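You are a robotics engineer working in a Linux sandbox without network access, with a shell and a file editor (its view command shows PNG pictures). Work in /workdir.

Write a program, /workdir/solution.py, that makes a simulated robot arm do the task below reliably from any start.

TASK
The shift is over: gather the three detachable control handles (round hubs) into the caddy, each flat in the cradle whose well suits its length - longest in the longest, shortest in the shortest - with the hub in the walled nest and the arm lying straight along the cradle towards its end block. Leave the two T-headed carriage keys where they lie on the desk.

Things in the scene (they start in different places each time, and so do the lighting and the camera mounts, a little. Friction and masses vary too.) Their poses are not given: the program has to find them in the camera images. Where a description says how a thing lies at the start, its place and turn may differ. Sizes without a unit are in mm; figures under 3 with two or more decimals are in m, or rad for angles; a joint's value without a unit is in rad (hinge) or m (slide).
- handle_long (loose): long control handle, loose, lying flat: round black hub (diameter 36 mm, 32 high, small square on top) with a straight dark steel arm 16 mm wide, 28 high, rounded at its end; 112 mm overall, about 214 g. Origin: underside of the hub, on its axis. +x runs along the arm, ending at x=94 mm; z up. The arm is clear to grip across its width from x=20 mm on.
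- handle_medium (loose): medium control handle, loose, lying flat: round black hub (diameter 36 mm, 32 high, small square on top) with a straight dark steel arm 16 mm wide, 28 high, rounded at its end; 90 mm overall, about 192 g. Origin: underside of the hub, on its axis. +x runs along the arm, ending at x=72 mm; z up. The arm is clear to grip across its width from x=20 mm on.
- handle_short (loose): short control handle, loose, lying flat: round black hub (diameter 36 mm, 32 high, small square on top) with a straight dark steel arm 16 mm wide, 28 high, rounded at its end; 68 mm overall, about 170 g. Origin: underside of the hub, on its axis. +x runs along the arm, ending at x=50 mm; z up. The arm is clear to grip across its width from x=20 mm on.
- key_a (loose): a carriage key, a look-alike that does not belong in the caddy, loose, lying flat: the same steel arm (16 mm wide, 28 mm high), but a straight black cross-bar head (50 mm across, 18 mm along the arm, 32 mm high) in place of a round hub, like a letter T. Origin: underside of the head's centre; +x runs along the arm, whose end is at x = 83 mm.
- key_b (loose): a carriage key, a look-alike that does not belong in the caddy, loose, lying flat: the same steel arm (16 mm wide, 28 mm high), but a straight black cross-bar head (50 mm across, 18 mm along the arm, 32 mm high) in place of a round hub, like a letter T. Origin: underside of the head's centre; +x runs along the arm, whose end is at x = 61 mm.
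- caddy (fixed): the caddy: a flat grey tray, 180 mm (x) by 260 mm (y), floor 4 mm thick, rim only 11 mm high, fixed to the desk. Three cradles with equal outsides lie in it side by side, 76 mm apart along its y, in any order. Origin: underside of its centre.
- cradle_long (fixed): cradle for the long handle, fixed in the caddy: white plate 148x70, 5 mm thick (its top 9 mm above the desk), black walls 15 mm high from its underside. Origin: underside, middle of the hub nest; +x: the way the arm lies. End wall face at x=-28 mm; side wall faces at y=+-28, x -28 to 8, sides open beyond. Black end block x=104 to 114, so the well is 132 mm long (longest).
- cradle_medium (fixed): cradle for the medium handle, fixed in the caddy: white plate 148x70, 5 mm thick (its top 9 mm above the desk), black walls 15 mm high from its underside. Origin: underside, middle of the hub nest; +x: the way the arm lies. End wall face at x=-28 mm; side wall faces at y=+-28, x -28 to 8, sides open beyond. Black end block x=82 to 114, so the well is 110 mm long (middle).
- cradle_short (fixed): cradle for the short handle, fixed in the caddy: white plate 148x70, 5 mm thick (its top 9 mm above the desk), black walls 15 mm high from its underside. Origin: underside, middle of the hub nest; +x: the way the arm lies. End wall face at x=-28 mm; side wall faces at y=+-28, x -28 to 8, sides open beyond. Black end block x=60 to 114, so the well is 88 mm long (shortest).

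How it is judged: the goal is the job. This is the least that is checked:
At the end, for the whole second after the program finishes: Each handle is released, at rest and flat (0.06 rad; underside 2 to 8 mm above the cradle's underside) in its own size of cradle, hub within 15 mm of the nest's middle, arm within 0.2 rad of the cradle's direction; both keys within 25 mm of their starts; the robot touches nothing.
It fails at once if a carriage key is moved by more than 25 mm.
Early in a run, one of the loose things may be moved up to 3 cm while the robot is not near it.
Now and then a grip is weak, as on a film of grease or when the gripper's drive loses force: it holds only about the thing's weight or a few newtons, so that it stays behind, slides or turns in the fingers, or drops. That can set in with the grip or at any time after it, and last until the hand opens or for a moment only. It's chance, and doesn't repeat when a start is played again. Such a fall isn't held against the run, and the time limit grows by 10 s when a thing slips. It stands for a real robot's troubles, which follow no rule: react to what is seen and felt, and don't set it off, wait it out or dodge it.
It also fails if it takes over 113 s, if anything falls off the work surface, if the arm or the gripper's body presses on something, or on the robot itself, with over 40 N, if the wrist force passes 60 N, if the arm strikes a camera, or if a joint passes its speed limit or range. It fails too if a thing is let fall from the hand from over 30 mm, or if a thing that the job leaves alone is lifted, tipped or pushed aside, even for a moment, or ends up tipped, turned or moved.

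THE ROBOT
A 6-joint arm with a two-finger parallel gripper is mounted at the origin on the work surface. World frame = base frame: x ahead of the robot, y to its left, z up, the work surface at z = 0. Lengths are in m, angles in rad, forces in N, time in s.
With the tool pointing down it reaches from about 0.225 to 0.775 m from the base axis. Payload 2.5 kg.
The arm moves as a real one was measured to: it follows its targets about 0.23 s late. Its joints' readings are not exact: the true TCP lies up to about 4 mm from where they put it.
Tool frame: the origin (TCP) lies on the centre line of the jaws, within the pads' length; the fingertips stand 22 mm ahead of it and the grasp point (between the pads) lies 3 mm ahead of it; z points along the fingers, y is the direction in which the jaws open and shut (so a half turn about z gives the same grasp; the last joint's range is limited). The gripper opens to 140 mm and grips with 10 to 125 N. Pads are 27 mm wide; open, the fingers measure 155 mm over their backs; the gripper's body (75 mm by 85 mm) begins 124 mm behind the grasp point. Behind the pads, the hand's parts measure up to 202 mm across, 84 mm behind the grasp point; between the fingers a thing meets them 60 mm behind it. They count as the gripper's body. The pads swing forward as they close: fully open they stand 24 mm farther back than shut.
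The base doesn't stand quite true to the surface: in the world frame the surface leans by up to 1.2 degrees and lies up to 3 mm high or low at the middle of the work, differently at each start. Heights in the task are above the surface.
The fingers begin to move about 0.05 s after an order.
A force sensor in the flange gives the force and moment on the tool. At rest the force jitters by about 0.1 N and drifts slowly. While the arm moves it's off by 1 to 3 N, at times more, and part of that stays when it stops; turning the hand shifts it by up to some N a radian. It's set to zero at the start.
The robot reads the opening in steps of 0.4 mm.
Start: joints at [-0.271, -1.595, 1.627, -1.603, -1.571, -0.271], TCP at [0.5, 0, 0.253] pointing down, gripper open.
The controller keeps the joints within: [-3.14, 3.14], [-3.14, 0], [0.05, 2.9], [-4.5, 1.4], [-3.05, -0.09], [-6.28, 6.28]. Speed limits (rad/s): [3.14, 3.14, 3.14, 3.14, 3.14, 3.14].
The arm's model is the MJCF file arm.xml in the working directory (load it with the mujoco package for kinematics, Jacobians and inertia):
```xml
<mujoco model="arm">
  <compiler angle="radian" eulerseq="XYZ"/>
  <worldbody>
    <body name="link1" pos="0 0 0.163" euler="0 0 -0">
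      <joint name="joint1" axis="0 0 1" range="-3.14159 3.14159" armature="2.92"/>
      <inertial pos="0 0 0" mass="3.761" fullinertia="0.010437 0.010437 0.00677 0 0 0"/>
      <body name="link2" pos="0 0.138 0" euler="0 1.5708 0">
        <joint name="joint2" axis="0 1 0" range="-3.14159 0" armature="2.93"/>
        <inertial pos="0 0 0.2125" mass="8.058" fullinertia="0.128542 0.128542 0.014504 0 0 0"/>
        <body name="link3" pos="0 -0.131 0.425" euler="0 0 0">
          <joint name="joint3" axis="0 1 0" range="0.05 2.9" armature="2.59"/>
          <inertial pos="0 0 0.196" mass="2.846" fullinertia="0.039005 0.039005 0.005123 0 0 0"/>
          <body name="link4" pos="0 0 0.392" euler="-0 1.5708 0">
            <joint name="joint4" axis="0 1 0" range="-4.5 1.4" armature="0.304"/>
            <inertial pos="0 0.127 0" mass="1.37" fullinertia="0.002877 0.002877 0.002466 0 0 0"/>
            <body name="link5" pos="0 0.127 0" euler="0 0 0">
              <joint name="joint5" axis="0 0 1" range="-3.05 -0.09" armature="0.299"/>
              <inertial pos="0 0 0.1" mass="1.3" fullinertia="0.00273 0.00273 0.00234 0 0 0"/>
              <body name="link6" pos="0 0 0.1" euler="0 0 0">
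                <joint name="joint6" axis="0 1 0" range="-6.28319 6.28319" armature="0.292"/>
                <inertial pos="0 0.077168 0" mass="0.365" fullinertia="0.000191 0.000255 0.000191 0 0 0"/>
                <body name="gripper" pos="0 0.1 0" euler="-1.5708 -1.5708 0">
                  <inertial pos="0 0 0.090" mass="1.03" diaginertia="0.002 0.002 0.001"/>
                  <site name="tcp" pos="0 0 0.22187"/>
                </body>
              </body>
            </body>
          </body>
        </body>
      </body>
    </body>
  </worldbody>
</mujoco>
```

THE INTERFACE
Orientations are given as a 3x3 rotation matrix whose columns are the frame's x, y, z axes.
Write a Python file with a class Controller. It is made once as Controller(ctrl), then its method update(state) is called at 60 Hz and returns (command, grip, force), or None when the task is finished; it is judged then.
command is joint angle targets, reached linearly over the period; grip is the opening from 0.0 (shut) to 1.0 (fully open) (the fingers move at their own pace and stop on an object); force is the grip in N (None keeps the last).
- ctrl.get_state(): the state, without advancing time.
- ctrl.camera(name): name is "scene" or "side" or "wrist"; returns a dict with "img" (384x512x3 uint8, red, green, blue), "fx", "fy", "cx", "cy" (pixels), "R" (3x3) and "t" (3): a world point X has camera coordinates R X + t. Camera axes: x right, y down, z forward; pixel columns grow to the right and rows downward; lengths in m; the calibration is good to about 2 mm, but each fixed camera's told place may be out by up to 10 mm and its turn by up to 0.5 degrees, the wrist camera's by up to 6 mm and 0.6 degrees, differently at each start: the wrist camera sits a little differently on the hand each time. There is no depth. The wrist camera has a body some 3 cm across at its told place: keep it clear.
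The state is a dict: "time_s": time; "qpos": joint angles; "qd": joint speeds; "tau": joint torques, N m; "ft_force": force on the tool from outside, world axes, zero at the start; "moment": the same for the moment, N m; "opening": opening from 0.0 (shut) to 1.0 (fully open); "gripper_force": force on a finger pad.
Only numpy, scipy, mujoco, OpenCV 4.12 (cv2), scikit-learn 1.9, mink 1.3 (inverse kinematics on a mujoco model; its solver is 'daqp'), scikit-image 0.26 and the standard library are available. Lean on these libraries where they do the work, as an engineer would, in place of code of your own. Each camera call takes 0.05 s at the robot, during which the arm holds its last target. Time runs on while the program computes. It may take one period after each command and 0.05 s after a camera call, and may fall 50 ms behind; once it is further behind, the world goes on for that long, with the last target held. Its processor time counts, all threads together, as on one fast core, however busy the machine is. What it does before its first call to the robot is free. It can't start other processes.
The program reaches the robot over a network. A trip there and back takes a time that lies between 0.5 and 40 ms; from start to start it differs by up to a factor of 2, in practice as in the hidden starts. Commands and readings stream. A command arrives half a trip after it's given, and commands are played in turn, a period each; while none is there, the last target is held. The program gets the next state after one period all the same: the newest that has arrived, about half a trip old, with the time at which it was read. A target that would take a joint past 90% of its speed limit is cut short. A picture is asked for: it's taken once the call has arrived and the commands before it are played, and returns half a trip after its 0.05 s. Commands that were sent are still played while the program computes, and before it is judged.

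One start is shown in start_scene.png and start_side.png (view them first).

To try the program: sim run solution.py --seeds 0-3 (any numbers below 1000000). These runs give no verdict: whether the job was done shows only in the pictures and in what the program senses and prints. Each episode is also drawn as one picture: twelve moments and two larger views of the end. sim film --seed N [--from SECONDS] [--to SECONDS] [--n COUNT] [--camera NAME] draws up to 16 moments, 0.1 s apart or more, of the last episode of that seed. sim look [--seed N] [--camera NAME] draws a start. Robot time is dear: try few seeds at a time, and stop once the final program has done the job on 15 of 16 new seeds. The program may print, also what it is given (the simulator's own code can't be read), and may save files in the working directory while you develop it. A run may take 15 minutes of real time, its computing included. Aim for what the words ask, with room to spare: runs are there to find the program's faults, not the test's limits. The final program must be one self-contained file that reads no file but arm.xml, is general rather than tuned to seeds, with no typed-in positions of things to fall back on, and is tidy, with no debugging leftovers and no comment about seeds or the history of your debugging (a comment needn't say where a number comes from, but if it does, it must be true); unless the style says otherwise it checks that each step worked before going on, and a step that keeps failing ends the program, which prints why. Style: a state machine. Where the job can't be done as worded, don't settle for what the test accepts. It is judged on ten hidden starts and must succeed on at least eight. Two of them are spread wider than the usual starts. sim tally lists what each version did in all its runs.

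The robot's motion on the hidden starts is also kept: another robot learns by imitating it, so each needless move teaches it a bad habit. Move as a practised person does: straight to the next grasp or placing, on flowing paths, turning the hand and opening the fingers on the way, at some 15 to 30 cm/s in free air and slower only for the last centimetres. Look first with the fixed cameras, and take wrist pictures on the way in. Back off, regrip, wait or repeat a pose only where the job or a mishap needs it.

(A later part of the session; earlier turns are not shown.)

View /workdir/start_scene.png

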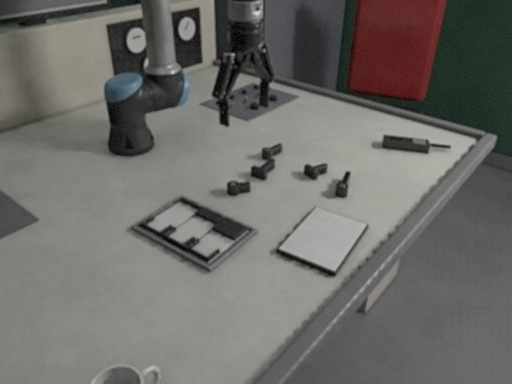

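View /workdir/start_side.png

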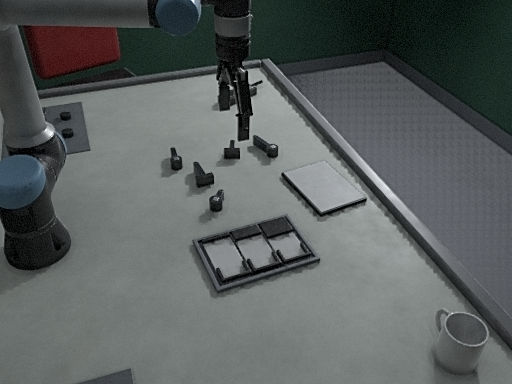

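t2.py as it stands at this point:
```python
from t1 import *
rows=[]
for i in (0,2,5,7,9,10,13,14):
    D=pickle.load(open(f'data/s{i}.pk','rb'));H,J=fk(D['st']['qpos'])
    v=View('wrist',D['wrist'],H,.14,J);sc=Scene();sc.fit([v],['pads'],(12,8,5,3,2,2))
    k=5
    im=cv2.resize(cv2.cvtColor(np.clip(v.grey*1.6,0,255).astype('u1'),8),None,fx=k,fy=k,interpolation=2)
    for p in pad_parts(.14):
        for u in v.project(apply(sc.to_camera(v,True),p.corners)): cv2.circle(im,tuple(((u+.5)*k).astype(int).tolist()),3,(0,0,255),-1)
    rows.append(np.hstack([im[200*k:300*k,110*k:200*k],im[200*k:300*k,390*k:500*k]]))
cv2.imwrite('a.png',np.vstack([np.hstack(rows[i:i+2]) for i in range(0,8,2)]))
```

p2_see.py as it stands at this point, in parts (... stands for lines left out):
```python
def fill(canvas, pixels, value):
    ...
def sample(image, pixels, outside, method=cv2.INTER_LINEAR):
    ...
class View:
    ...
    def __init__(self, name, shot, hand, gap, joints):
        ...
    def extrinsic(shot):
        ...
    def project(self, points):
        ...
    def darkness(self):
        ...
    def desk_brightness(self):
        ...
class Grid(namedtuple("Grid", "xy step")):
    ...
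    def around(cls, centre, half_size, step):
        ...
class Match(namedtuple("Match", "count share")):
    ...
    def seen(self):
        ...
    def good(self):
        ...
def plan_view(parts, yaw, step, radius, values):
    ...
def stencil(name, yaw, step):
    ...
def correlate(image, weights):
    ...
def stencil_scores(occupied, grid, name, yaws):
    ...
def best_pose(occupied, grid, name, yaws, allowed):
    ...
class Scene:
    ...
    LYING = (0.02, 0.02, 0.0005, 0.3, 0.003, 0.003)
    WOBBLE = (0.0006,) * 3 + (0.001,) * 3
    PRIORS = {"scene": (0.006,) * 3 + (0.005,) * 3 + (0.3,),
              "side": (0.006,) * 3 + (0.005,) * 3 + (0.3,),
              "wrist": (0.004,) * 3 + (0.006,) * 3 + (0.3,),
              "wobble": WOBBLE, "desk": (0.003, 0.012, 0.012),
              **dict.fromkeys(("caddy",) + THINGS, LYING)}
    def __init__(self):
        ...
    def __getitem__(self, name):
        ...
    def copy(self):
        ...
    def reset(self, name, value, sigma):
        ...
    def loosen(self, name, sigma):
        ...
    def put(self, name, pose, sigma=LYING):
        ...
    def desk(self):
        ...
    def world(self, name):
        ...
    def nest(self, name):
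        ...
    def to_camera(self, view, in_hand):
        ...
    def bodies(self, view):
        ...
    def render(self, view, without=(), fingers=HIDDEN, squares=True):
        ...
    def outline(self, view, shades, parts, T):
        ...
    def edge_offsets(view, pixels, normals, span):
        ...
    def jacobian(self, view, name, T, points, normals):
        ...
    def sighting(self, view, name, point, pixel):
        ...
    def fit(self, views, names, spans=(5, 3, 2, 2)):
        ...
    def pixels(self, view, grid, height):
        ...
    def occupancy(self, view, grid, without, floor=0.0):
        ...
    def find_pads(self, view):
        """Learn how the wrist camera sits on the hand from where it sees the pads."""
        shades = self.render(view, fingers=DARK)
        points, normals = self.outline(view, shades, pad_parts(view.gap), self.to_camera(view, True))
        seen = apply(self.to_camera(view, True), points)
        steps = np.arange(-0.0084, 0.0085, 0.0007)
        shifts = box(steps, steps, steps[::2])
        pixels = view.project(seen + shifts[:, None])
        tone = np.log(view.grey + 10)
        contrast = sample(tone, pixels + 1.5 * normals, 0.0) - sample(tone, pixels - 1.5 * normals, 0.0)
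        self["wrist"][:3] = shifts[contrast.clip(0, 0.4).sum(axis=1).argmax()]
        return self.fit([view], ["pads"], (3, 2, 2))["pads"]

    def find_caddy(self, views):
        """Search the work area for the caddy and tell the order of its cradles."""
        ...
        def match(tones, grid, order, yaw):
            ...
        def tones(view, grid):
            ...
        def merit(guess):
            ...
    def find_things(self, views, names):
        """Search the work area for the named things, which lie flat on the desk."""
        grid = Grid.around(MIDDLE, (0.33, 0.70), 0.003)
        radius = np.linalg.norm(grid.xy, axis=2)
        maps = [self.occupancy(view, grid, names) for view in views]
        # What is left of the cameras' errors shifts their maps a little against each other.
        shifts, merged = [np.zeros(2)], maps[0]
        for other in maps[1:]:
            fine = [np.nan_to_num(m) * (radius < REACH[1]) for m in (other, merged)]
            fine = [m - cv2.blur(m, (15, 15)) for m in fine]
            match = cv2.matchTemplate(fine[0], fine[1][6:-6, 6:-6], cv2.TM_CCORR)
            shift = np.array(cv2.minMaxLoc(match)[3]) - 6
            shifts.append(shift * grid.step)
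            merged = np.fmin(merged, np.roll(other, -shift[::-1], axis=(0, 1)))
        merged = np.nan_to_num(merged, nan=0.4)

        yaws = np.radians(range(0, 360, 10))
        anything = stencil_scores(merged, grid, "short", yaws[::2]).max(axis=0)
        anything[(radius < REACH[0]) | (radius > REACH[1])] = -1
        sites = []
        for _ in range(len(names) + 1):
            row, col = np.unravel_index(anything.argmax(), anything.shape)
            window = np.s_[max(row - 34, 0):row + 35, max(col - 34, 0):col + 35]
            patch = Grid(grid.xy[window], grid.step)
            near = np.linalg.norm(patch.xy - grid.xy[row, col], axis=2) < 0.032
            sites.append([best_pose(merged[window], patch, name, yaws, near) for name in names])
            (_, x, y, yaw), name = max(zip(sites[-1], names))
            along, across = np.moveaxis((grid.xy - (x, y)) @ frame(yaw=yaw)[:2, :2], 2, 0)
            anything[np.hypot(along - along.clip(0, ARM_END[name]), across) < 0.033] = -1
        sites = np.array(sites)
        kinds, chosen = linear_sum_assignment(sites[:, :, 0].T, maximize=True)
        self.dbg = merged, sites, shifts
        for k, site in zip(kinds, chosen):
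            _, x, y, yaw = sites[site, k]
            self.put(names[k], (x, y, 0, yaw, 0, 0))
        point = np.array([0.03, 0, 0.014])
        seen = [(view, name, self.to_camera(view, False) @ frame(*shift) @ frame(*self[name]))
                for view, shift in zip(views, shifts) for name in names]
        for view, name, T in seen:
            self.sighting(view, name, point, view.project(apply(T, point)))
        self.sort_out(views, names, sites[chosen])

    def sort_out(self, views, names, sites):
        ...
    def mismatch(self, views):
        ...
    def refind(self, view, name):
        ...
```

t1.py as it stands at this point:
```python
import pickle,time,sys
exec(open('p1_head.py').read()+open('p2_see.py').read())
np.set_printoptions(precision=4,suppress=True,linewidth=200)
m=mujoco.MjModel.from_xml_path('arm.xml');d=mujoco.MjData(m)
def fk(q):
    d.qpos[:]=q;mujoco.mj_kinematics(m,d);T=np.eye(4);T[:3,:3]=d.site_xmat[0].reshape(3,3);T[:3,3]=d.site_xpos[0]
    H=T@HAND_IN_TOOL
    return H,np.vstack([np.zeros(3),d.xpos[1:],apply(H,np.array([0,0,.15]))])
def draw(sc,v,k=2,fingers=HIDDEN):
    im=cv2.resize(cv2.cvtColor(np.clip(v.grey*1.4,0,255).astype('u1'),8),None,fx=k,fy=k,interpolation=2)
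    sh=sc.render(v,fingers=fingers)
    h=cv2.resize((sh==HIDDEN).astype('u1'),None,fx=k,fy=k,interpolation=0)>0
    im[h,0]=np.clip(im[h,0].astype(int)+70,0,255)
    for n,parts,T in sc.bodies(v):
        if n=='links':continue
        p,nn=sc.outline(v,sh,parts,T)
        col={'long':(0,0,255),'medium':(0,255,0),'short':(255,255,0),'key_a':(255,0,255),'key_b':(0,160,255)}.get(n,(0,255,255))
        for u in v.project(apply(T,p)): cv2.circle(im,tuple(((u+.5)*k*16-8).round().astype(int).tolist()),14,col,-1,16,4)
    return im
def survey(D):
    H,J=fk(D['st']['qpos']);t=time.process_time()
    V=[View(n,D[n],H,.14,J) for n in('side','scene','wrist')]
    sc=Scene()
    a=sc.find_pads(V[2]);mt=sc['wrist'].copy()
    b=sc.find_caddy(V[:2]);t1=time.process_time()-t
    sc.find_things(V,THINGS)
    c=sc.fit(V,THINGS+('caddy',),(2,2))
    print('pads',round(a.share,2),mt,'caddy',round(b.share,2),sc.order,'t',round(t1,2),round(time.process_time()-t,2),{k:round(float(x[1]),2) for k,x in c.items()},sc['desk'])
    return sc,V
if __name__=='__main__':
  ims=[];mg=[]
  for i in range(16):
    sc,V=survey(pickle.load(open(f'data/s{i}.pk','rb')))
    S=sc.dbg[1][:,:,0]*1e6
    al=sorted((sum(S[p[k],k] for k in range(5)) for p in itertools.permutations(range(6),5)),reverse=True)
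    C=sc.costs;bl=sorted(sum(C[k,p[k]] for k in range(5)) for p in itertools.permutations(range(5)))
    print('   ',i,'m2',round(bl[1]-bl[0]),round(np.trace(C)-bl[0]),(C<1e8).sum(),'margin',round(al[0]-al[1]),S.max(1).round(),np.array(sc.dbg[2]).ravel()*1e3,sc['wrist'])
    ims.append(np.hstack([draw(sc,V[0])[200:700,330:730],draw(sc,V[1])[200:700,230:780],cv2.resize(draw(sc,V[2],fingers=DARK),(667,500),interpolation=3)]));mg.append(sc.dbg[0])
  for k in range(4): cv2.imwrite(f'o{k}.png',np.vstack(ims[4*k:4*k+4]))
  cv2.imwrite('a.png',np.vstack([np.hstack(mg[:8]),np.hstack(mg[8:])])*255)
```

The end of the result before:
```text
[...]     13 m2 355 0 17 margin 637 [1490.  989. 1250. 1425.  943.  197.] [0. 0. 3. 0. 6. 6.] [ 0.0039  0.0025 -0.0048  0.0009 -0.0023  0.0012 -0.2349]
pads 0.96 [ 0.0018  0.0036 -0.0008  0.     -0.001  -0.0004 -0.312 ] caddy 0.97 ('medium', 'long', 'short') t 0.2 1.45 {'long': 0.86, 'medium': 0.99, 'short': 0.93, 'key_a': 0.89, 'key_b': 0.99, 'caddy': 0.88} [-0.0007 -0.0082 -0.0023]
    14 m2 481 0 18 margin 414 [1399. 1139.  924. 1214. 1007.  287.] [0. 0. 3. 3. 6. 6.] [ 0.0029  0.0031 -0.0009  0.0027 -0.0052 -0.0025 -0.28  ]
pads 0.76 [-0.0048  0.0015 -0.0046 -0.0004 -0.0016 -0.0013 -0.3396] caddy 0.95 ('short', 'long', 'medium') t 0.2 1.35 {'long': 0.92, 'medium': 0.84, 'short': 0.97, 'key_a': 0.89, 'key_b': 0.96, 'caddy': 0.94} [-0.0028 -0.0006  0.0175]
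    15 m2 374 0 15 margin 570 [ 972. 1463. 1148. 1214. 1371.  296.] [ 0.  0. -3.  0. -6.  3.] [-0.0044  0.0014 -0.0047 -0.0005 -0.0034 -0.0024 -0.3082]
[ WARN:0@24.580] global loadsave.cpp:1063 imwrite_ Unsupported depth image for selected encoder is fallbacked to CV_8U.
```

```bash
cd /workdir; cat > t2.py <<'E'
from t1 import *
rows=[]
for i in (3,6):
    sc,V=survey(pickle.load(open(f'data/s{i}.pk','rb')))
    print((sc.dbg[1]*[1e6,1,1,1]).round(2)[:,2])
    rows.append(np.hstack([draw(sc,V[0],3)[300:1068,500:1000],draw(sc,V[1],3)[300:1068,700:1200],draw(sc,V[2],2,DARK)]))
cv2.imwrite('a.png',np.vstack(rows))
E
python t2.py
```

View /workdir/a.png

```text
pads 0.66 [ 0.0048  0.003   0.0056 -0.001  -0.0012 -0.0009 -0.0784] caddy 0.9 ('long', 'medium', 'short') t 0.24 1.48 {'long': 0.94, 'medium': 0.88, 'short': 0.93, 'key_a': 0.91, 'key_b': 0.95, 'caddy': 0.93} [ 0.003  -0.0191  0.0039]
[[936.28   0.5    0.35   1.57]
 [916.98   0.61   0.32   1.4 ]
 [838.57   0.65   0.1    1.57]
 [751.66   0.52   0.09   1.57]
 [365.48   0.45   0.12   2.09]
 [298.88   0.65   0.13   4.54]]
pads 0.77 [ 0.0027  0.0024 -0.0057 -0.0011 -0.0017 -0.0014 -0.2679] caddy 0.78 ('medium', 'long', 'short') t 0.18 1.42 {'long': 0.88, 'medium': 0.95, 'short': 0.57, 'key_a': 0.95, 'key_b': 0.96, 'caddy': 0.93} [0.0012 0.0096 0.0047]
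[[1010.17    0.62   -0.05    1.57]
 [ 794.62    0.45    0.13    1.92]
 [ 787.83    0.56    0.1     1.57]
 [ 832.62    0.63    0.29    1.57]
 [ 685.19    0.55    0.38    1.22]
 [ 711.04    0.56    0.1     1.57]]
```

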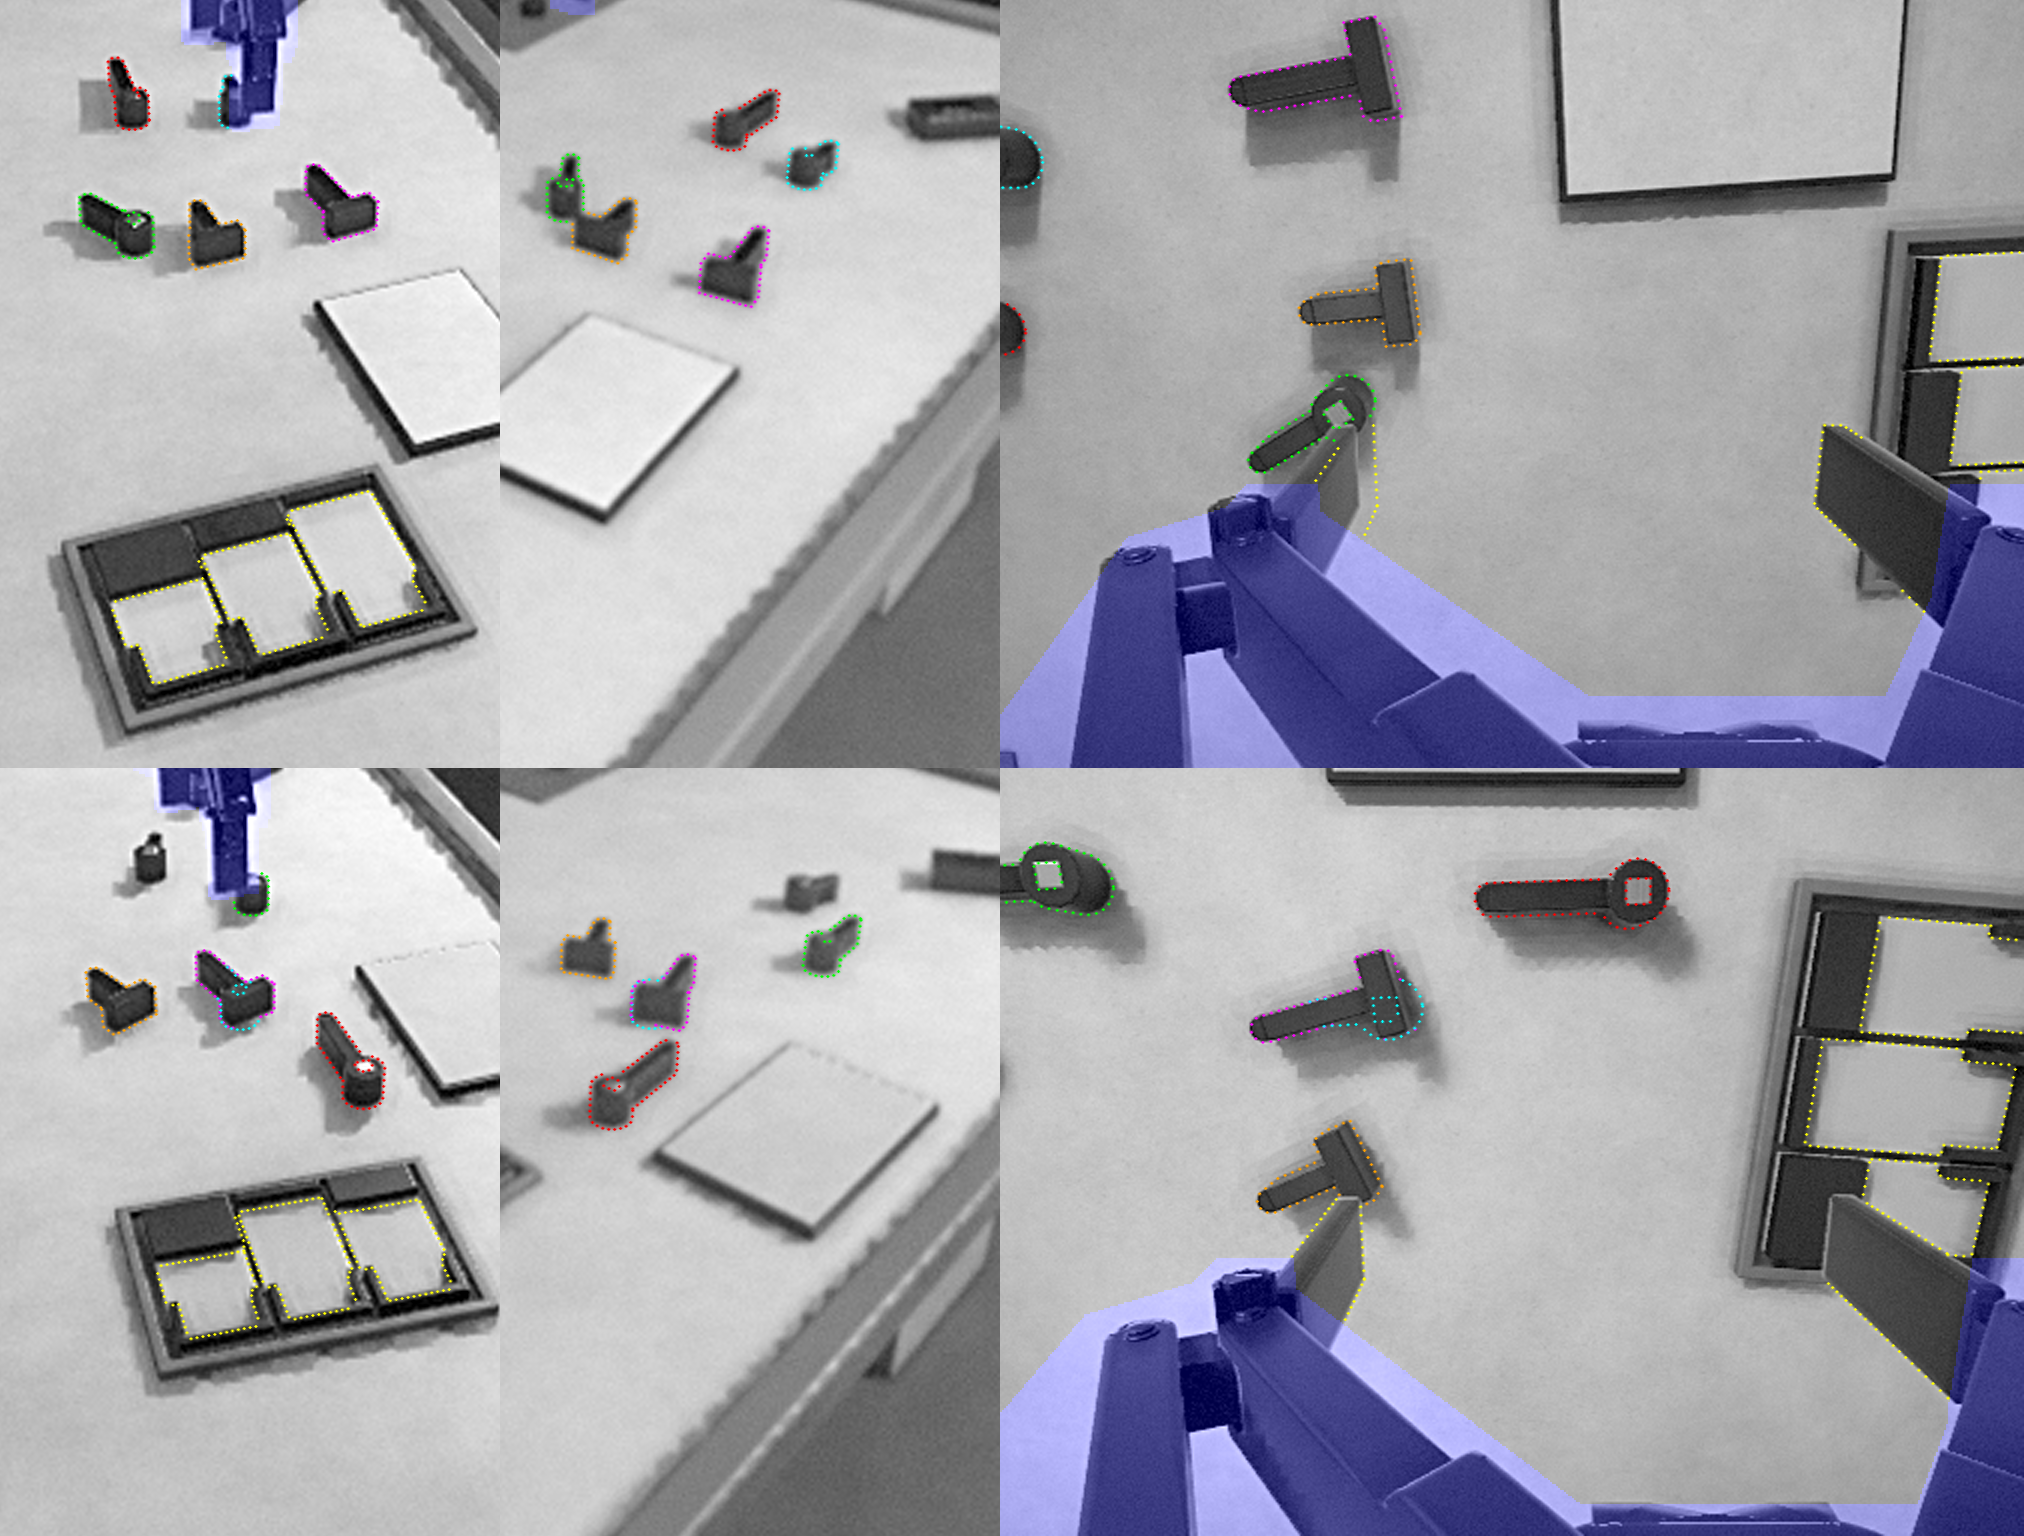

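```bash
cd /workdir; python - <<'E'
s=open('p2_see.py').read()
s=s.replace('''        pixels = view.project(seen + shifts[:, None])
        tone = np.log(view.grey + 10)
        contrast = sample(tone, pixels + 1.5 * normals, 0.0) - sample(tone, pixels - 1.5 * normals, 0.0)
        self["wrist"][:3] = shifts[contrast.clip(0, 0.4).sum(axis=1).argmax()]
''','''        pixels = view.project(seen + shifts[:, None])
        tone = cv2.GaussianBlur(view.grey / view.level, (0, 0), 0.7)
        inside, outside = (sample(tone, pixels + side * normals, 0.0) for side in (-1.8, 1.8))
        step = outside - inside
        merit = step.clip(0, 0.15) + 0.5 * (-step).clip(0, 0.15) - 2 * (inside - 0.8).clip(0, 0.1)
        self.dbgp=shifts,merit.sum(axis=1)
        self["wrist"][:3] = shifts[merit.sum(axis=1).argmax()]
''')
s=s.replace('''            anything[np.hypot(along - along.clip(0, ARM_END[name]), across) < 0.033] = -1
''','''            apart = np.hypot(along - along.clip(0, ARM_END[name]), across)
            anything[apart < 0.033], merged[apart < 0.018] = -1, 0
''')
open('p2_see.py','w').write(s)
s=open('t1.py').read()
s=s.replace("    print('pads',","    sh,me=sc.dbgp;far=np.linalg.norm(sh-sh[me.argmax()],axis=1)>.005;print('pm %.2f'%(me[far].max()/me.max()),end=' ')\n    print('pads',")
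open('t1.py','w').write(s)
E
python t1.py | cut -c1-260
```

```bash
cd /workdir; cat > p3_act.py <<'E'

# ---------------------------------------------------------------- motion

PERIOD = 1 / 60
X, Y, Z, YAW, PITCH, ROLL = range(6)
ACROSS = [X, Y, YAW, PITCH, ROLL]


class Arm:
    """Kinematics of the hand frame."""

    def __init__(self):
        self.model = mujoco.MjModel.from_xml_path("arm.xml")
        self.data = mujoco.MjData(self.model)
        self.target = mink.Configuration(self.model)
        self.task = mink.FrameTask("tcp", "site", position_cost=1.0, orientation_cost=0.3)
        self.limits = [mink.ConfigurationLimit(self.model, min_distance_from_limits=0.03),
                       mink.VelocityLimit(self.model, {f"joint{i}": 2.5 for i in range(1, 7)})]

    def forward(self, qpos):
        """The hand's transform, and points along the arm's middle from base to palm."""
        self.data.qpos[:] = qpos
        mujoco.mj_kinematics(self.model, self.data)
        tool = np.eye(4)
        tool[:3, :3], tool[:3, 3] = self.data.site_xmat[0].reshape(3, 3), self.data.site_xpos[0]
        hand = tool @ HAND_IN_TOOL
        return hand, np.vstack([self.data.xpos, apply(hand, np.array([0, 0, 0.15]))])

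    def step_towards(self, pose):
        """The next joint targets."""
        self.task.set_target(mink.SE3.from_matrix(frame(*pose) @ HAND_IN_TOOL))
        speed = mink.solve_ik(self.target, [self.task], PERIOD, "daqp", 1e-7, limits=self.limits)
        self.target.integrate_inplace(speed, PERIOD)
        return self.target.q


class Path:
    """The hand's commanded pose: a sum of strokes that each speed up, cruise and slow down."""

    SPEED, TURN_RATE, RAMP = 0.28, 1.5, 0.55

    def __init__(self, pose):
        self.pose, self.clock = np.array(pose), 0.0
        self.stop()

    def stop(self, pose=None):
        self.pose = self.pose if pose is None else np.array(pose)
        self.goal, self.strokes = self.pose.copy(), []

    def time_for(self, goal):
        change = goal - self.goal
        cruise = max(np.hypot(*change[:2]) / self.SPEED, np.abs(change[3:]).max() / self.TURN_RATE)
        return max(cruise + self.RAMP, 0.3) if cruise > self.RAMP else max(2 * np.sqrt(cruise * self.RAMP), 0.3)

    def add(self, axes, goal, duration, delay=0.0):
        """Add a stroke that takes some axes of the goal to those of a pose."""
        change = np.zeros(6)
        change[axes] = (goal - self.goal)[axes]
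        self.goal = self.goal + change
        self.strokes.append((change, self.clock + delay, duration))

    def left(self, axes=slice(None)):
        """Time until the axes come to rest."""
        ends = [start + length for change, start, length in self.strokes if change[axes].any()]
        return max(ends, default=self.clock) - self.clock

    def advance(self):
        self.clock += PERIOD
        self.strokes = [s for s in self.strokes if self.clock < s[1] + s[2]]
        self.pose = self.goal - sum(change * (1 - self.progress(self.clock - start, length))
                                    for change, start, length in self.strokes)
        return self.pose

    def progress(self, t, duration):
        ramp = min(self.RAMP, duration / 2)

        def run_up(t):
            u = min(max(t / ramp, 0.0), 1.0)
            return ramp * u ** 3 * (1 - u / 2) + max(t - ramp, 0.0)

        return (run_up(t) - run_up(t - duration + ramp)) / (duration - ramp)


# ---------------------------------------------------------------- the state machine

GRIP_X, TIP_CLEARANCE, GRIP_FORCE = 0.035, 0.007, 45.0
WIDE_GAP = 0.048
HOVER, CRUISE, CARRY = 0.078, 0.125, 0.080
ATTEMPTS = 5


class GiveUp(Exception):
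    """A step kept failing."""


class Controller:
    """Each state is a generator that yields once a period and returns the next state."""

    def __init__(self, ctrl):
        self.ctrl, self.arm, self.scene = ctrl, Arm(), Scene()
        self.state = self.hand = self.path = self.mount = None
        self.gap, self.force = STROKE, GRIP_FORCE
        self.forces = deque(maxlen=3)
        self.todo, self.name = list(HANDLES), None
        self.attempts = dict.fromkeys(HANDLES, 0)
        self.machine = self.run()

    def update(self, state):
        self.state = state
        self.hand, _ = self.arm.forward(state["qpos"])
        self.forces.append(state["ft_force"])
        if self.path is None:
            self.path = Path(pose_of(self.hand))
            self.arm.target.update(state["qpos"])
        try:
            next(self.machine)
        except StopIteration:
            return None
        return self.arm.step_towards(self.path.advance()), self.gap / STROKE, self.force

    def run(self):
        state = self.survey
        try:
            while state is not None:
                self.say(state.__name__)
                state = yield from state()
        except GiveUp as reason:
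            self.say(f"giving up: {reason}")

    def say(self, text):
        print(f"{self.state['time_s']:6.2f} s  {text}")

    # ---- senses and small skills

    @property
    def opening(self):
        return self.state["opening"] * STROKE

    @property
    def push(self):
        """The upward force on the hand."""
        return np.mean(self.forces, axis=0)[2]

    def look(self, camera):
        shot = self.ctrl.camera(camera)
        now = self.ctrl.get_state()
        hand, joints = self.arm.forward(now["qpos"])
        if camera == "wrist":
            if self.mount is None:
                self.mount = View.extrinsic(shot) @ hand
            hand = np.linalg.inv(View.extrinsic(shot)) @ self.mount
            self.scene.reset("wobble", 0, Scene.WOBBLE)
        return View(camera, shot, hand, now["opening"] * STROKE, joints)

    def wait(self, seconds):
        for _ in range(round(seconds / PERIOD)):
            yield

    def hand_pose(self, on_desk):
        """The pose for a hand transform on the desk, by the shortest turn the wrist allows."""
        pose = pose_of(self.scene.desk() @ on_desk)
        turn = wrap(pose[YAW] - self.path.goal[YAW])
        if abs(self.arm.target.q[5] - turn) > 4.8:
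            turn -= np.sign(turn) * 2 * np.pi
        pose[YAW] = self.path.goal[YAW] + turn
        return pose

    def at_height(self, pose, height):
        """The same pose at a height above the desk."""
        pose = pose.copy()
        pose[Z] = apply(self.scene.desk(), np.array([*pose[:2], height]))[2]
        return pose

    def height(self):
        return apply(np.linalg.inv(self.scene.desk()), self.hand[:3, 3])[2]

    def fly(self, goal, cruise, hover):
        """Start an arc up to the cruising height, across, and down to hover above the goal."""
        across, delay = self.path.time_for(goal), 0.0
        if self.at_height(self.path.goal, cruise)[Z] > self.path.goal[Z]:
            delay = 0.25
            self.path.add([Z], self.at_height(self.path.goal, cruise), 0.75)
        self.path.add(ACROSS, goal, across, delay)
        low = self.at_height(goal, hover)
        down = max(0.8, (self.path.goal[Z] - low[Z]) / 0.2 + 0.55)
        self.path.add([Z], low, down, max(delay + across + 0.4 - down, 2 * delay))

    def grasp_plan(self):
        """The hand's pose and the gap for gripping the present handle."""
        return self.hand_pose(frame(*self.scene[self.name]) @ frame(GRIP_X, 0, TIP_SHUT + TIP_CLEARANCE)), WIDE_GAP

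    def place_pose(self):
        return self.hand_pose(self.scene.nest(self.name) @ np.linalg.inv(frame(*self.scene[self.name])))

    # ---- states

    def survey(self):
        views = [self.look(camera) for camera in ("side", "scene", "wrist")]
        self.scene.find_pads(views[2])
        self.scene.find_caddy(views[:2])
        self.scene.find_things(views, THINGS)
        print(self.scene.fit(views, THINGS + ("caddy",), (2, 2)))
        yield
        return self.choose

    def choose(self):
        """Take the handles in the order that makes the shortest way."""
        def way(order):
            stops = [self.path.goal[:2]]
            for name in order:
                stops += [self.scene[name][:2], self.scene.nest(name)[:2, 3]]
            return np.linalg.norm(np.diff(stops, axis=0), axis=1).sum()

        if not self.todo:
            return self.finish
        self.name = min(itertools.permutations(self.todo), key=way)[0]
        return self.approach
        yield

    def approach(self):
        goal, self.gap = self.grasp_plan()
        self.fly(goal, CRUISE, HOVER)
        while self.path.left(ACROSS) > 0 or self.height() > HOVER + 0.036:
            yield
        view = self.look("wrist")
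        lying = [n for n in THINGS if n in self.todo or n not in HANDLES]
        for name in lying:
            self.scene.loosen(name, (0.001, 0.001, 0.0002, 0.01, 0, 0))
        matches = self.scene.copy().fit([view], lying, (3, 2))
        print(matches)
        for name, match in matches.items():
            if match.seen and not match.good:
                yield
                found = self.scene.refind(view, name)
                self.say(f"{name} moved {found is not None}")
                self.scene = found or self.scene
        print(self.scene.fit([view], [n for n in lying if matches[n].good], (2,)))
        goal, self.gap = self.grasp_plan()
        print("corr", ((goal - self.path.goal) * 1e3).round(1))
        return self.descend

    def descend(self):
        goal, self.gap = self.grasp_plan()
        shift = np.hypot(*(goal - self.path.goal)[:2])
        self.path.add(ACROSS, goal, self.path.time_for(goal))
        self.path.add([Z], goal, 0.65, 0.0 if shift < 0.006 else self.path.left(ACROSS) - 0.2)
        rest = self.push
        while self.hand[2, 3] > goal[Z] + 0.002:
            if self.push - rest > 10:
                raise GiveUp("bump")
            yield
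        return self.grasp

    def grasp(self):
        self.gap, self.force = 0.0, GRIP_FORCE
        for _ in range(60):
            yield
            if self.state["gripper_force"] > 0.5 * GRIP_FORCE:
                break
        print("gap", self.opening, self.state["gripper_force"])
        x, _, z, _, pitch, _ = pose_of(np.linalg.inv(self.hand) @ self.scene.world(self.name))
        self.scene.held = self.name
        self.scene.put(self.name, (x, 0, z, 0, pitch, 0), (0.001, 0.0005, 0.001, 0.005, 0.005, 0.005))
        return self.carry

    def carry(self):
        self.fly(self.place_pose(), CARRY + 0.03, 0.075)
        while self.height() < 0.04:
            yield
        view = self.look("wrist")
        print(self.scene[self.name], self.scene.copy().fit([view], [self.name]))
        while self.path.left(ACROSS) > 0:
            if self.opening < 0.008:
                raise GiveUp("drop")
            yield
        view = self.look("wrist")
        self.scene.loosen("caddy", (0.001, 0.001, 0.0005, 0.003, 0, 0))
        print(self.scene.fit([view], [self.name, "caddy"]), self.scene[self.name])
        print("corr", ((self.place_pose() - self.path.goal) * 1e3).round(1))
        return self.lower

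    def lower(self):
        goal = self.place_pose()
        self.path.add(ACROSS, goal, 0.3)
        self.path.add([Z], goal + (0, 0, 0.002, 0, 0, 0), 0.7)
        self.path.add([Z], goal - (0, 0, 0.006, 0, 0, 0), 1.2, 0.4)
        while self.hand[2, 3] > goal[Z] + 0.008:
            yield
        rest = self.push
        while self.push - rest < 3.5 and self.hand[2, 3] > goal[Z] - 0.0055:
            yield
        print("touch", self.hand[2, 3] - goal[Z], self.path.pose[Z] - goal[Z])
        self.path.stop(np.r_[self.path.pose[:2], self.hand[2, 3], self.path.pose[3:]])
        return self.release

    def release(self):
        lying = pose_of(np.linalg.inv(self.scene.desk()) @ self.hand @ frame(*self.scene[self.name]))
        self.gap = WIDE_GAP
        while self.opening < self.gap - 0.004:
            yield
        self.scene.held = None
        self.scene.put(self.name, lying, (0.003, 0.003, 0.002, 0.03, 0.03, 0.03))
        print(self.scene.fit([self.look("wrist")], [self.name, "caddy"]))
        print("seated", (pose_of(np.linalg.inv(self.scene.nest(self.name)) @ frame(*self.scene[self.name])) * 1e3).round(1))
        self.todo.remove(self.name)
        return self.choose

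    def finish(self):
        self.path.add([Z], self.at_height(self.path.goal, CRUISE), 0.8)
        yield from self.wait(1.0)
E
cat > devtail.py <<'E'

import pickle as _pk, time as _tm
_Base = Controller
class Controller(_Base):
    def __init__(s, ctrl):
        s.log, s.pics = [], []
        super().__init__(ctrl)
    def look(s, camera):
        v = super().look(camera)
        s.pics.append(dict(t=s.state['time_s'], name=s.name, view={k: (x.astype(np.float16) if k == 'grey' else x) for k, x in v.__dict__.items() if k not in ('level', 'solid')}, sc=_dump(s.scene)))
        return v
    def update(s, st):
        t = _tm.process_time()
        try:
            o = super().update(st)
        except Exception:
            import traceback; print(traceback.format_exc()); o = None
        s.log.append((st, s.path.pose.copy(), s.hand[:3, 3].copy(), s.gap, _tm.process_time() - t))
        if o is None:
            tag = '%06d' % (_tm.time_ns() // 1000 % 1000000)
            print('log', tag)
            _pk.dump((s.log, s.pics, _dump(s.scene)), open(f'/workdir/data/run_{tag}.pk', 'wb'))
        return o
def _dump(sc):
    return dict(x=sc.x.copy(), cov=sc.cov.copy(), order=sc.order, held=sc.held, names=list(sc.shapes))
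E
cat > mk.sh <<'E'
cat p1_head.py p2_see.py p3_act.py > solution.py; cat solution.py devtail.py > dev.py
E
sh mk.sh; sim run dev.py --seeds 12
```

```text
pm 0.86 pads 0.95 [-0.0034  0.0038 -0.0018 -0.001  -0.0011 -0.0009 -0.2438] caddy 1.0 ('medium', 'short', 'long') t 0.23 1.43 {'long': 0.93, 'medium': 0.93, 'short': 0.91, 'key_a': 0.87, 'key_b': 0.88, 'caddy': 0.95} [-0.001   0.0165  0.0006]
    0 m2 179 0 17 margin 465 [ 1418.  1303.   986.   970.  1251. -1138.] [ 0.  0.  3.  0. -3.  9.] [-0.0035  0.0035 -0.0017 -0.0013 -0.0008 -0.0024 -0.2509]
pm 0.89 pads 0.71 [ 0.0022  0.0048 -0.0015 -0.0006 -0.0017 -0.0011 -0.1766] caddy 0.92 ('short', 'long', 'medium') t 0.19 1.39 {'long': 0.97, 'medium': 0.94, 'short': 0.92, 'key_a': 0.88, 'key_b': 0.97, 'caddy': 0.94} [0.     0.0018 0.0132]
    1 m2 459 0 17 margin 643 [ 1030.   994.  1394.  1360.  1109. -1034.] [ 0.  0. -3.  6.  3.  0.] [ 0.0025  0.0053 -0.0017 -0.0021 -0.0035  0.0008 -0.1603]
pm 0.94 pads 0.8 [ 0.0014  0.0057 -0.0009  0.0016 -0.0005 -0.0004 -0.2241] caddy 0.92 ('medium', 'long', 'short') t 0.19 1.41 {'long': 0.92, 'medium': 0.89, 'short': 0.86, 'key_a': 0.97, 'key_b': 0.89, 'caddy': 0.93} [-0.0022 -0.0041  0.0125]
    2 m2 136 0 16 margin 527 [ 1022.  1079.  1354.  1017.  1264. -1110.] [ 0.  0. -9.  0. -6. -6.] [ 0.0015  0.0056 -0.0005  0.0043  0.0006  0.0004 -0.2449]
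pm 0.93 pads 0.58 [ 0.0008  0.003  -0.0036 -0.004  -0.0021  0.0003 -0.1573] caddy 0.9 ('long', 'medium', 'short') t 0.2 1.37 {'long': 0.95, 'medium': 0.9, 'short': 0.92, 'key_a': 0.95, 'key_b': 0.91, 'caddy': 0.91} [-0.0029 -0.0186  0.0024]
    3 m2 271 0 16 margin 482 [ 1022.  1423.  1021.  1335.   679. -1165.] [ 0.  0. -3.  3. -3. 12.] [ 0.0022  0.0029 -0.0037 -0.002  -0.0079  0.001  -0.2876]
pm 0.89 pads 0.89 [ 0.0019 -0.0029  0.0006  0.0023  0.0001 -0.0003 -0.3285] caddy 0.94 ('short', 'long', 'medium') t 0.19 1.38 {'long': 0.95, 'medium': 0.97, 'short': 0.93, 'key_a': 0.89, 'key_b': 0.91, 'caddy': 0.94} [-0.0009 -0.0013  0.0167]
    4 m2 128 0 16 margin 591 [ 930.  978. 1389. 1391. 1228. -993.] [ 0.  0.  0. -3.  3.  6.] [ 0.0025 -0.0031  0.0003  0.0051 -0.002  -0.0006 -0.1602]
pm 0.83 pads 0.73 [ 0.0006 -0.0008  0.0033 -0.0003 -0.0004 -0.0015 -0.023 ] caddy 0.91 ('medium', 'short', 'long') t 0.18 1.38 {'long': 0.94, 'medium': 0.88, 'short': 0.91, 'key_a': 0.96, 'key_b': 0.97, 'caddy': 0.95} [ 0.0014  0.0147 -0.0027]
    5 m2 583 0 17 margin 487 [ 1042.  1427.  1265.  1095.  1048. -1097.] [ 0.  0.  0. -3.  6.  0.] [ 0.0011 -0.0009  0.0033 -0.0014 -0.003  -0.0015 -0.2102]
pm 0.80 pads 0.69 [ 0.0027  0.0037 -0.0061 -0.0046 -0.0016 -0.0008 -0.2285] caddy 0.78 ('medium', 'long', 'short') t 0.19 1.33 {'long': 0.87, 'medium': 0.98, 'short': 0.92, 'key_a': 0.9, 'key_b': 0.94, 'caddy': 0.93} [0.0009 0.0103 0.0043]
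    6 m2 243 0 16 margin 454 [ 1585.  1051.  1012.  1097.   685. -1021.] [ 0.  0. -3.  0.  0.  0.] [ 0.003   0.0034 -0.0061 -0.0029 -0.0024 -0.0018 -0.2952]
pm 0.86 pads 0.87 [-0.0005  0.0019 -0.0037 -0.0003 -0.0003 -0.0011 -0.25  ] caddy 0.94 ('long', 'medium', 'short') t 0.18 1.36 {'long': 0.93, 'medium': 0.85, 'short': 0.92, 'key_a': 0.99, 'key_b': 0.98, 'caddy': 0.95} [-0.0009 -0.0049  0.0139]
    7 m2 748 0 17 margin 595 [1097. 1466. 1195.  985. 1178. -926.] [ 0.  0. -6.  0.  0. -9.] [-0.0009  0.0018 -0.0034 -0.0025  0.0008 -0.0022 -0.2193]
pm 0.91 pads 0.67 [-0.0015  0.0038 -0.0042  0.001  -0.0004 -0.     -0.2604] caddy 0.92 ('medium', 'long', 'short') t 0.19 1.34 {'long': 0.97, 'medium': 0.97, 'short': 0.95, 'key_a': 0.94, 'key_b': 0.83, 'caddy': 0.94} [-0.0027  0.0052 -0.0038]
    8 m2 621 0 17 margin 461 [ 1120.   790.  1226.   948.   968. -1012.] [ 0.  0.  3. -3. -6.  9.] [-0.0012  0.0032 -0.0035  0.0051  0.0005 -0.0012 -0.2666]
pm 0.61 pads 0.75 [ 0.0027  0.002  -0.0026  0.0034  0.0014  0.0004  0.0124] caddy 0.97 ('short', 'medium', 'long') t 0.19 1.38 {'long': 0.96, 'medium': 0.91, 'short': 0.88, 'key_a': 0.74, 'key_b': 0.95, 'caddy': 0.97} [-0.001   0.0086 -0.0043]
    9 m2 366 0 15 margin 551 [  976.  1104.  1458.  1125.  1332. -1026.] [ 0.  0.  6.  0. 12. -3.] [ 0.0023  0.0023 -0.0024  0.0034  0.0033  0.003  -0.1152]
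pm 0.92 pads 0.89 [ 0.0026  0.0055  0.0014  0.002   0.0006  0.0004 -0.2492] caddy 0.91 ('long', 'short', 'medium') t 0.19 1.43 {'long': 0.93, 'medium': 0.96, 'short': 0.94, 'key_a': 0.92, 'key_b': 0.99, 'caddy': 0.92} [-0.0031 -0.0059 -0.0081]
    10 m2 659 0 17 margin 409 [1367. 1152.  930. 1047. 1205.  521.] [0. 0. 3. 0. 6. 9.] [ 0.0029  0.0054  0.0017  0.0047  0.0003  0.0009 -0.2718]
pm 0.85 pads 0.68 [-0.0036  0.0046  0.0015 -0.0012 -0.0013 -0.0005 -0.0869] caddy 0.89 ('medium', 'long', 'short') t 0.21 1.39 {'long': 0.9, 'medium': 0.89, 'short': 0.96, 'key_a': 0.91, 'key_b': 0.94, 'caddy': 0.91} [-0.      0.011   0.0077]
    11 m2 343 0 16 margin 532 [  974.  1142.  1301.  1042.  1413. -1112.] [  0.   0.  -3.   0.  -3. -12.] [-0.0035  0.004   0.0018 -0.0017 -0.0018 -0.0032 -0.2079]
pm 0.64 pads 0.98 [-0.0001  0.0003 -0.0048  0.0003 -0.0014 -0.0003 -0.4342] caddy 0.92 ('medium', 'short', 'long') t 0.18 1.35 {'long': 0.93, 'medium': 0.87, 'short': 0.76, 'key_a': 0.88, 'key_b': 0.89, 'caddy': 0.93} [-0.0009 -0.0131 -0.011 ]
    12 m2 278 0 16 margin 503 [ 1411.   916.  1188.  1106.  1035. -1122.] [0. 0. 3. 0. 3. 3.] [ 0.0006  0.0002 -0.0049  0.0015 -0.0046 -0.0005 -0.4408]
pm 0.69 pads 0.72 [ 0.0035  0.0024 -0.0047  0.0025 -0.0002 -0.0006 -0.0924] caddy 0.96 ('short', 'medium', 'long') t 0.2 1.44 {'long': 0.97, 'medium': 0.93, 'short': 0.93, 'key_a': 0.93, 'key_b': 0.99, 'caddy': 0.95} [-0.0009  0.0074  0.0032]
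    13 m2 365 0 17 margin 629 [ 1492.   978.  1250.  1432.   943. -1194.] [0. 0. 3. 0. 6. 6.] [ 0.0037  0.0028 -0.0048  0.0018 -0.0014  0.0017 -0.2036]
pm 0.86 pads 0.88 [ 0.0018  0.0041 -0.003  -0.     -0.0007 -0.0005 -0.2944] caddy 0.97 ('medium', 'long', 'short') t 0.19 1.42 {'long': 0.93, 'medium': 0.98, 'short': 0.97, 'key_a': 0.9, 'key_b': 0.99, 'caddy': 0.97} [-0.0021 -0.0113 -0.0046]
    14 m2 417 0 17 margin 457 [ 1384.  1162.  1240.   915.  1014. -1161.] [0. 0. 3. 3. 9. 6.] [ 0.0028  0.0042 -0.0032  0.0031 -0.0044  0.0005 -0.2154]
pm 0.72 pads 0.72 [-0.0047  0.002  -0.0055  0.0009 -0.0011 -0.0009 -0.3157] caddy 0.95 ('short', 'long', 'medium') t 0.19 1.37 {'long': 0.88, 'medium': 0.86, 'short': 0.98, 'key_a': 0.89, 'key_b': 0.96, 'caddy': 0.95} [-0.0035 -0.0002  0.0173]
    15 m2 337 0 15 margin 570 [ 1451.   868.  1151.  1216.  1317. -1126.] [ 0.  0. -3.  0. -6.  6.] [-0.0043  0.0018 -0.0053 -0.     -0.0034 -0.0023 -0.2986]
[ WARN:0@23.639] global loadsave.cpp:1063 imwrite_ Unsupported depth image for selected encoder is fallbacked to CV_8U.
```

```text
seed 12: ran (10.82 s, 1.2 s of it while the program computed)
  peaks (forces smoothed over 0.04 s; joint_speed as a share of its limit): {'wrist_N': 64.53, 'joint_speed': 0.62}
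  printed:
      0.00 s  survey
    {'long': Match(count=147, share=np.float64(0.9319727891156463)), 'medium': Match(count=137, share=np.float64(0.8832116788321168)), 'short': Match(count=128, share=np.float64(0.765625)), 'key_a': Match(count=77, share=np.float64(0.9090909090909091)), 'key_b': Match(count=124, share=np.float64(0.8548387096774194)), 'caddy': Match(count=501, share=np.float64(0.9341317365269461))}
      1.47 s  choose
      1.47 s  approach
    {'long': Match(count=97, share=np.float64(0.6907216494845361)), 'medium': Match(count=90, share=np.float64(0.4444444444444444)), 'short': Match(count=36, share=np.float64(0.6388888888888888)), 'key_a': Match(count=74, share=np.float64(0.24324324324324326)), 'key_b': Match(count=61, share=np.float64(0.39344262295081966))}
      3.27 s  medium moved True
      3.29 s  key_a moved True
      3.31 s  key_b moved False
    {'long': Match(count=96, share=np.float64(0.7083333333333334)), 'short': Match(count=36, share=np.float64(0.3333333333333333))}
    corr [  0.8  -0.3 -48.3   0.8  -1.7  -0.4]
      3.31 s  descend
      4.24 s  grasp
    gap 0.013986 45.207186341285706
      4.49 s  carry
    [-3.49817561e-02  0.00000000e+00 -2.94827502e-02  0.00000000e+00
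     -2.79891549e-05  0.00000000e+00] {'long': Match(count=67, share=np.float64(0.7164179104477612))}
    {'long': Match(count=52, share=np.float64(0.75)), 'caddy': Match(count=263, share=np.float64(0.779467680608365))} [-3.57428987e-02  2.33002941e-04 -2.99050782e-02  7.49236189e-05
     -2.23424971e-04 -4.95490670e-04]
    corr [  1.    1.  -35.3   0.4   1.2  -1.2]
      6.37 s  lower
    touch -0.0014684453329963654 -0.004506842815382717
      7.68 s  release
    {'long': Match(count=113, share=np.float64(0.7964601769911505)), 'caddy': Match(count=303, share=np.float64(0.7953795379537953))}
    seated [-0.6  1.  -2.9  8.2  8.8 41.4]
      7.92 s  choose
      7.92 s  approach
    {'medium': Match(count=85, share=np.float64(0.07058823529411765)), 'short': Match(count=82, share=np.float64(0.8292682926829268)), 'key_a': Match(count=0, share=0.0), 'key_b': Match(count=78, share=np.float64(0.5769230769230769))}
     10.16 s  medium moved False
     10.18 s  key_b moved True
    {'short': Match(count=80, share=np.float64(0.75))}
    corr [  0.1  -0.1 -49.   -0.1  -0.1   0.1]
     10.18 s  descend
     10.76 s  giving up: bump
    log 958588
seed 12 drawn, picture: /workdir/pics/film_18_12.png
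1 run
```

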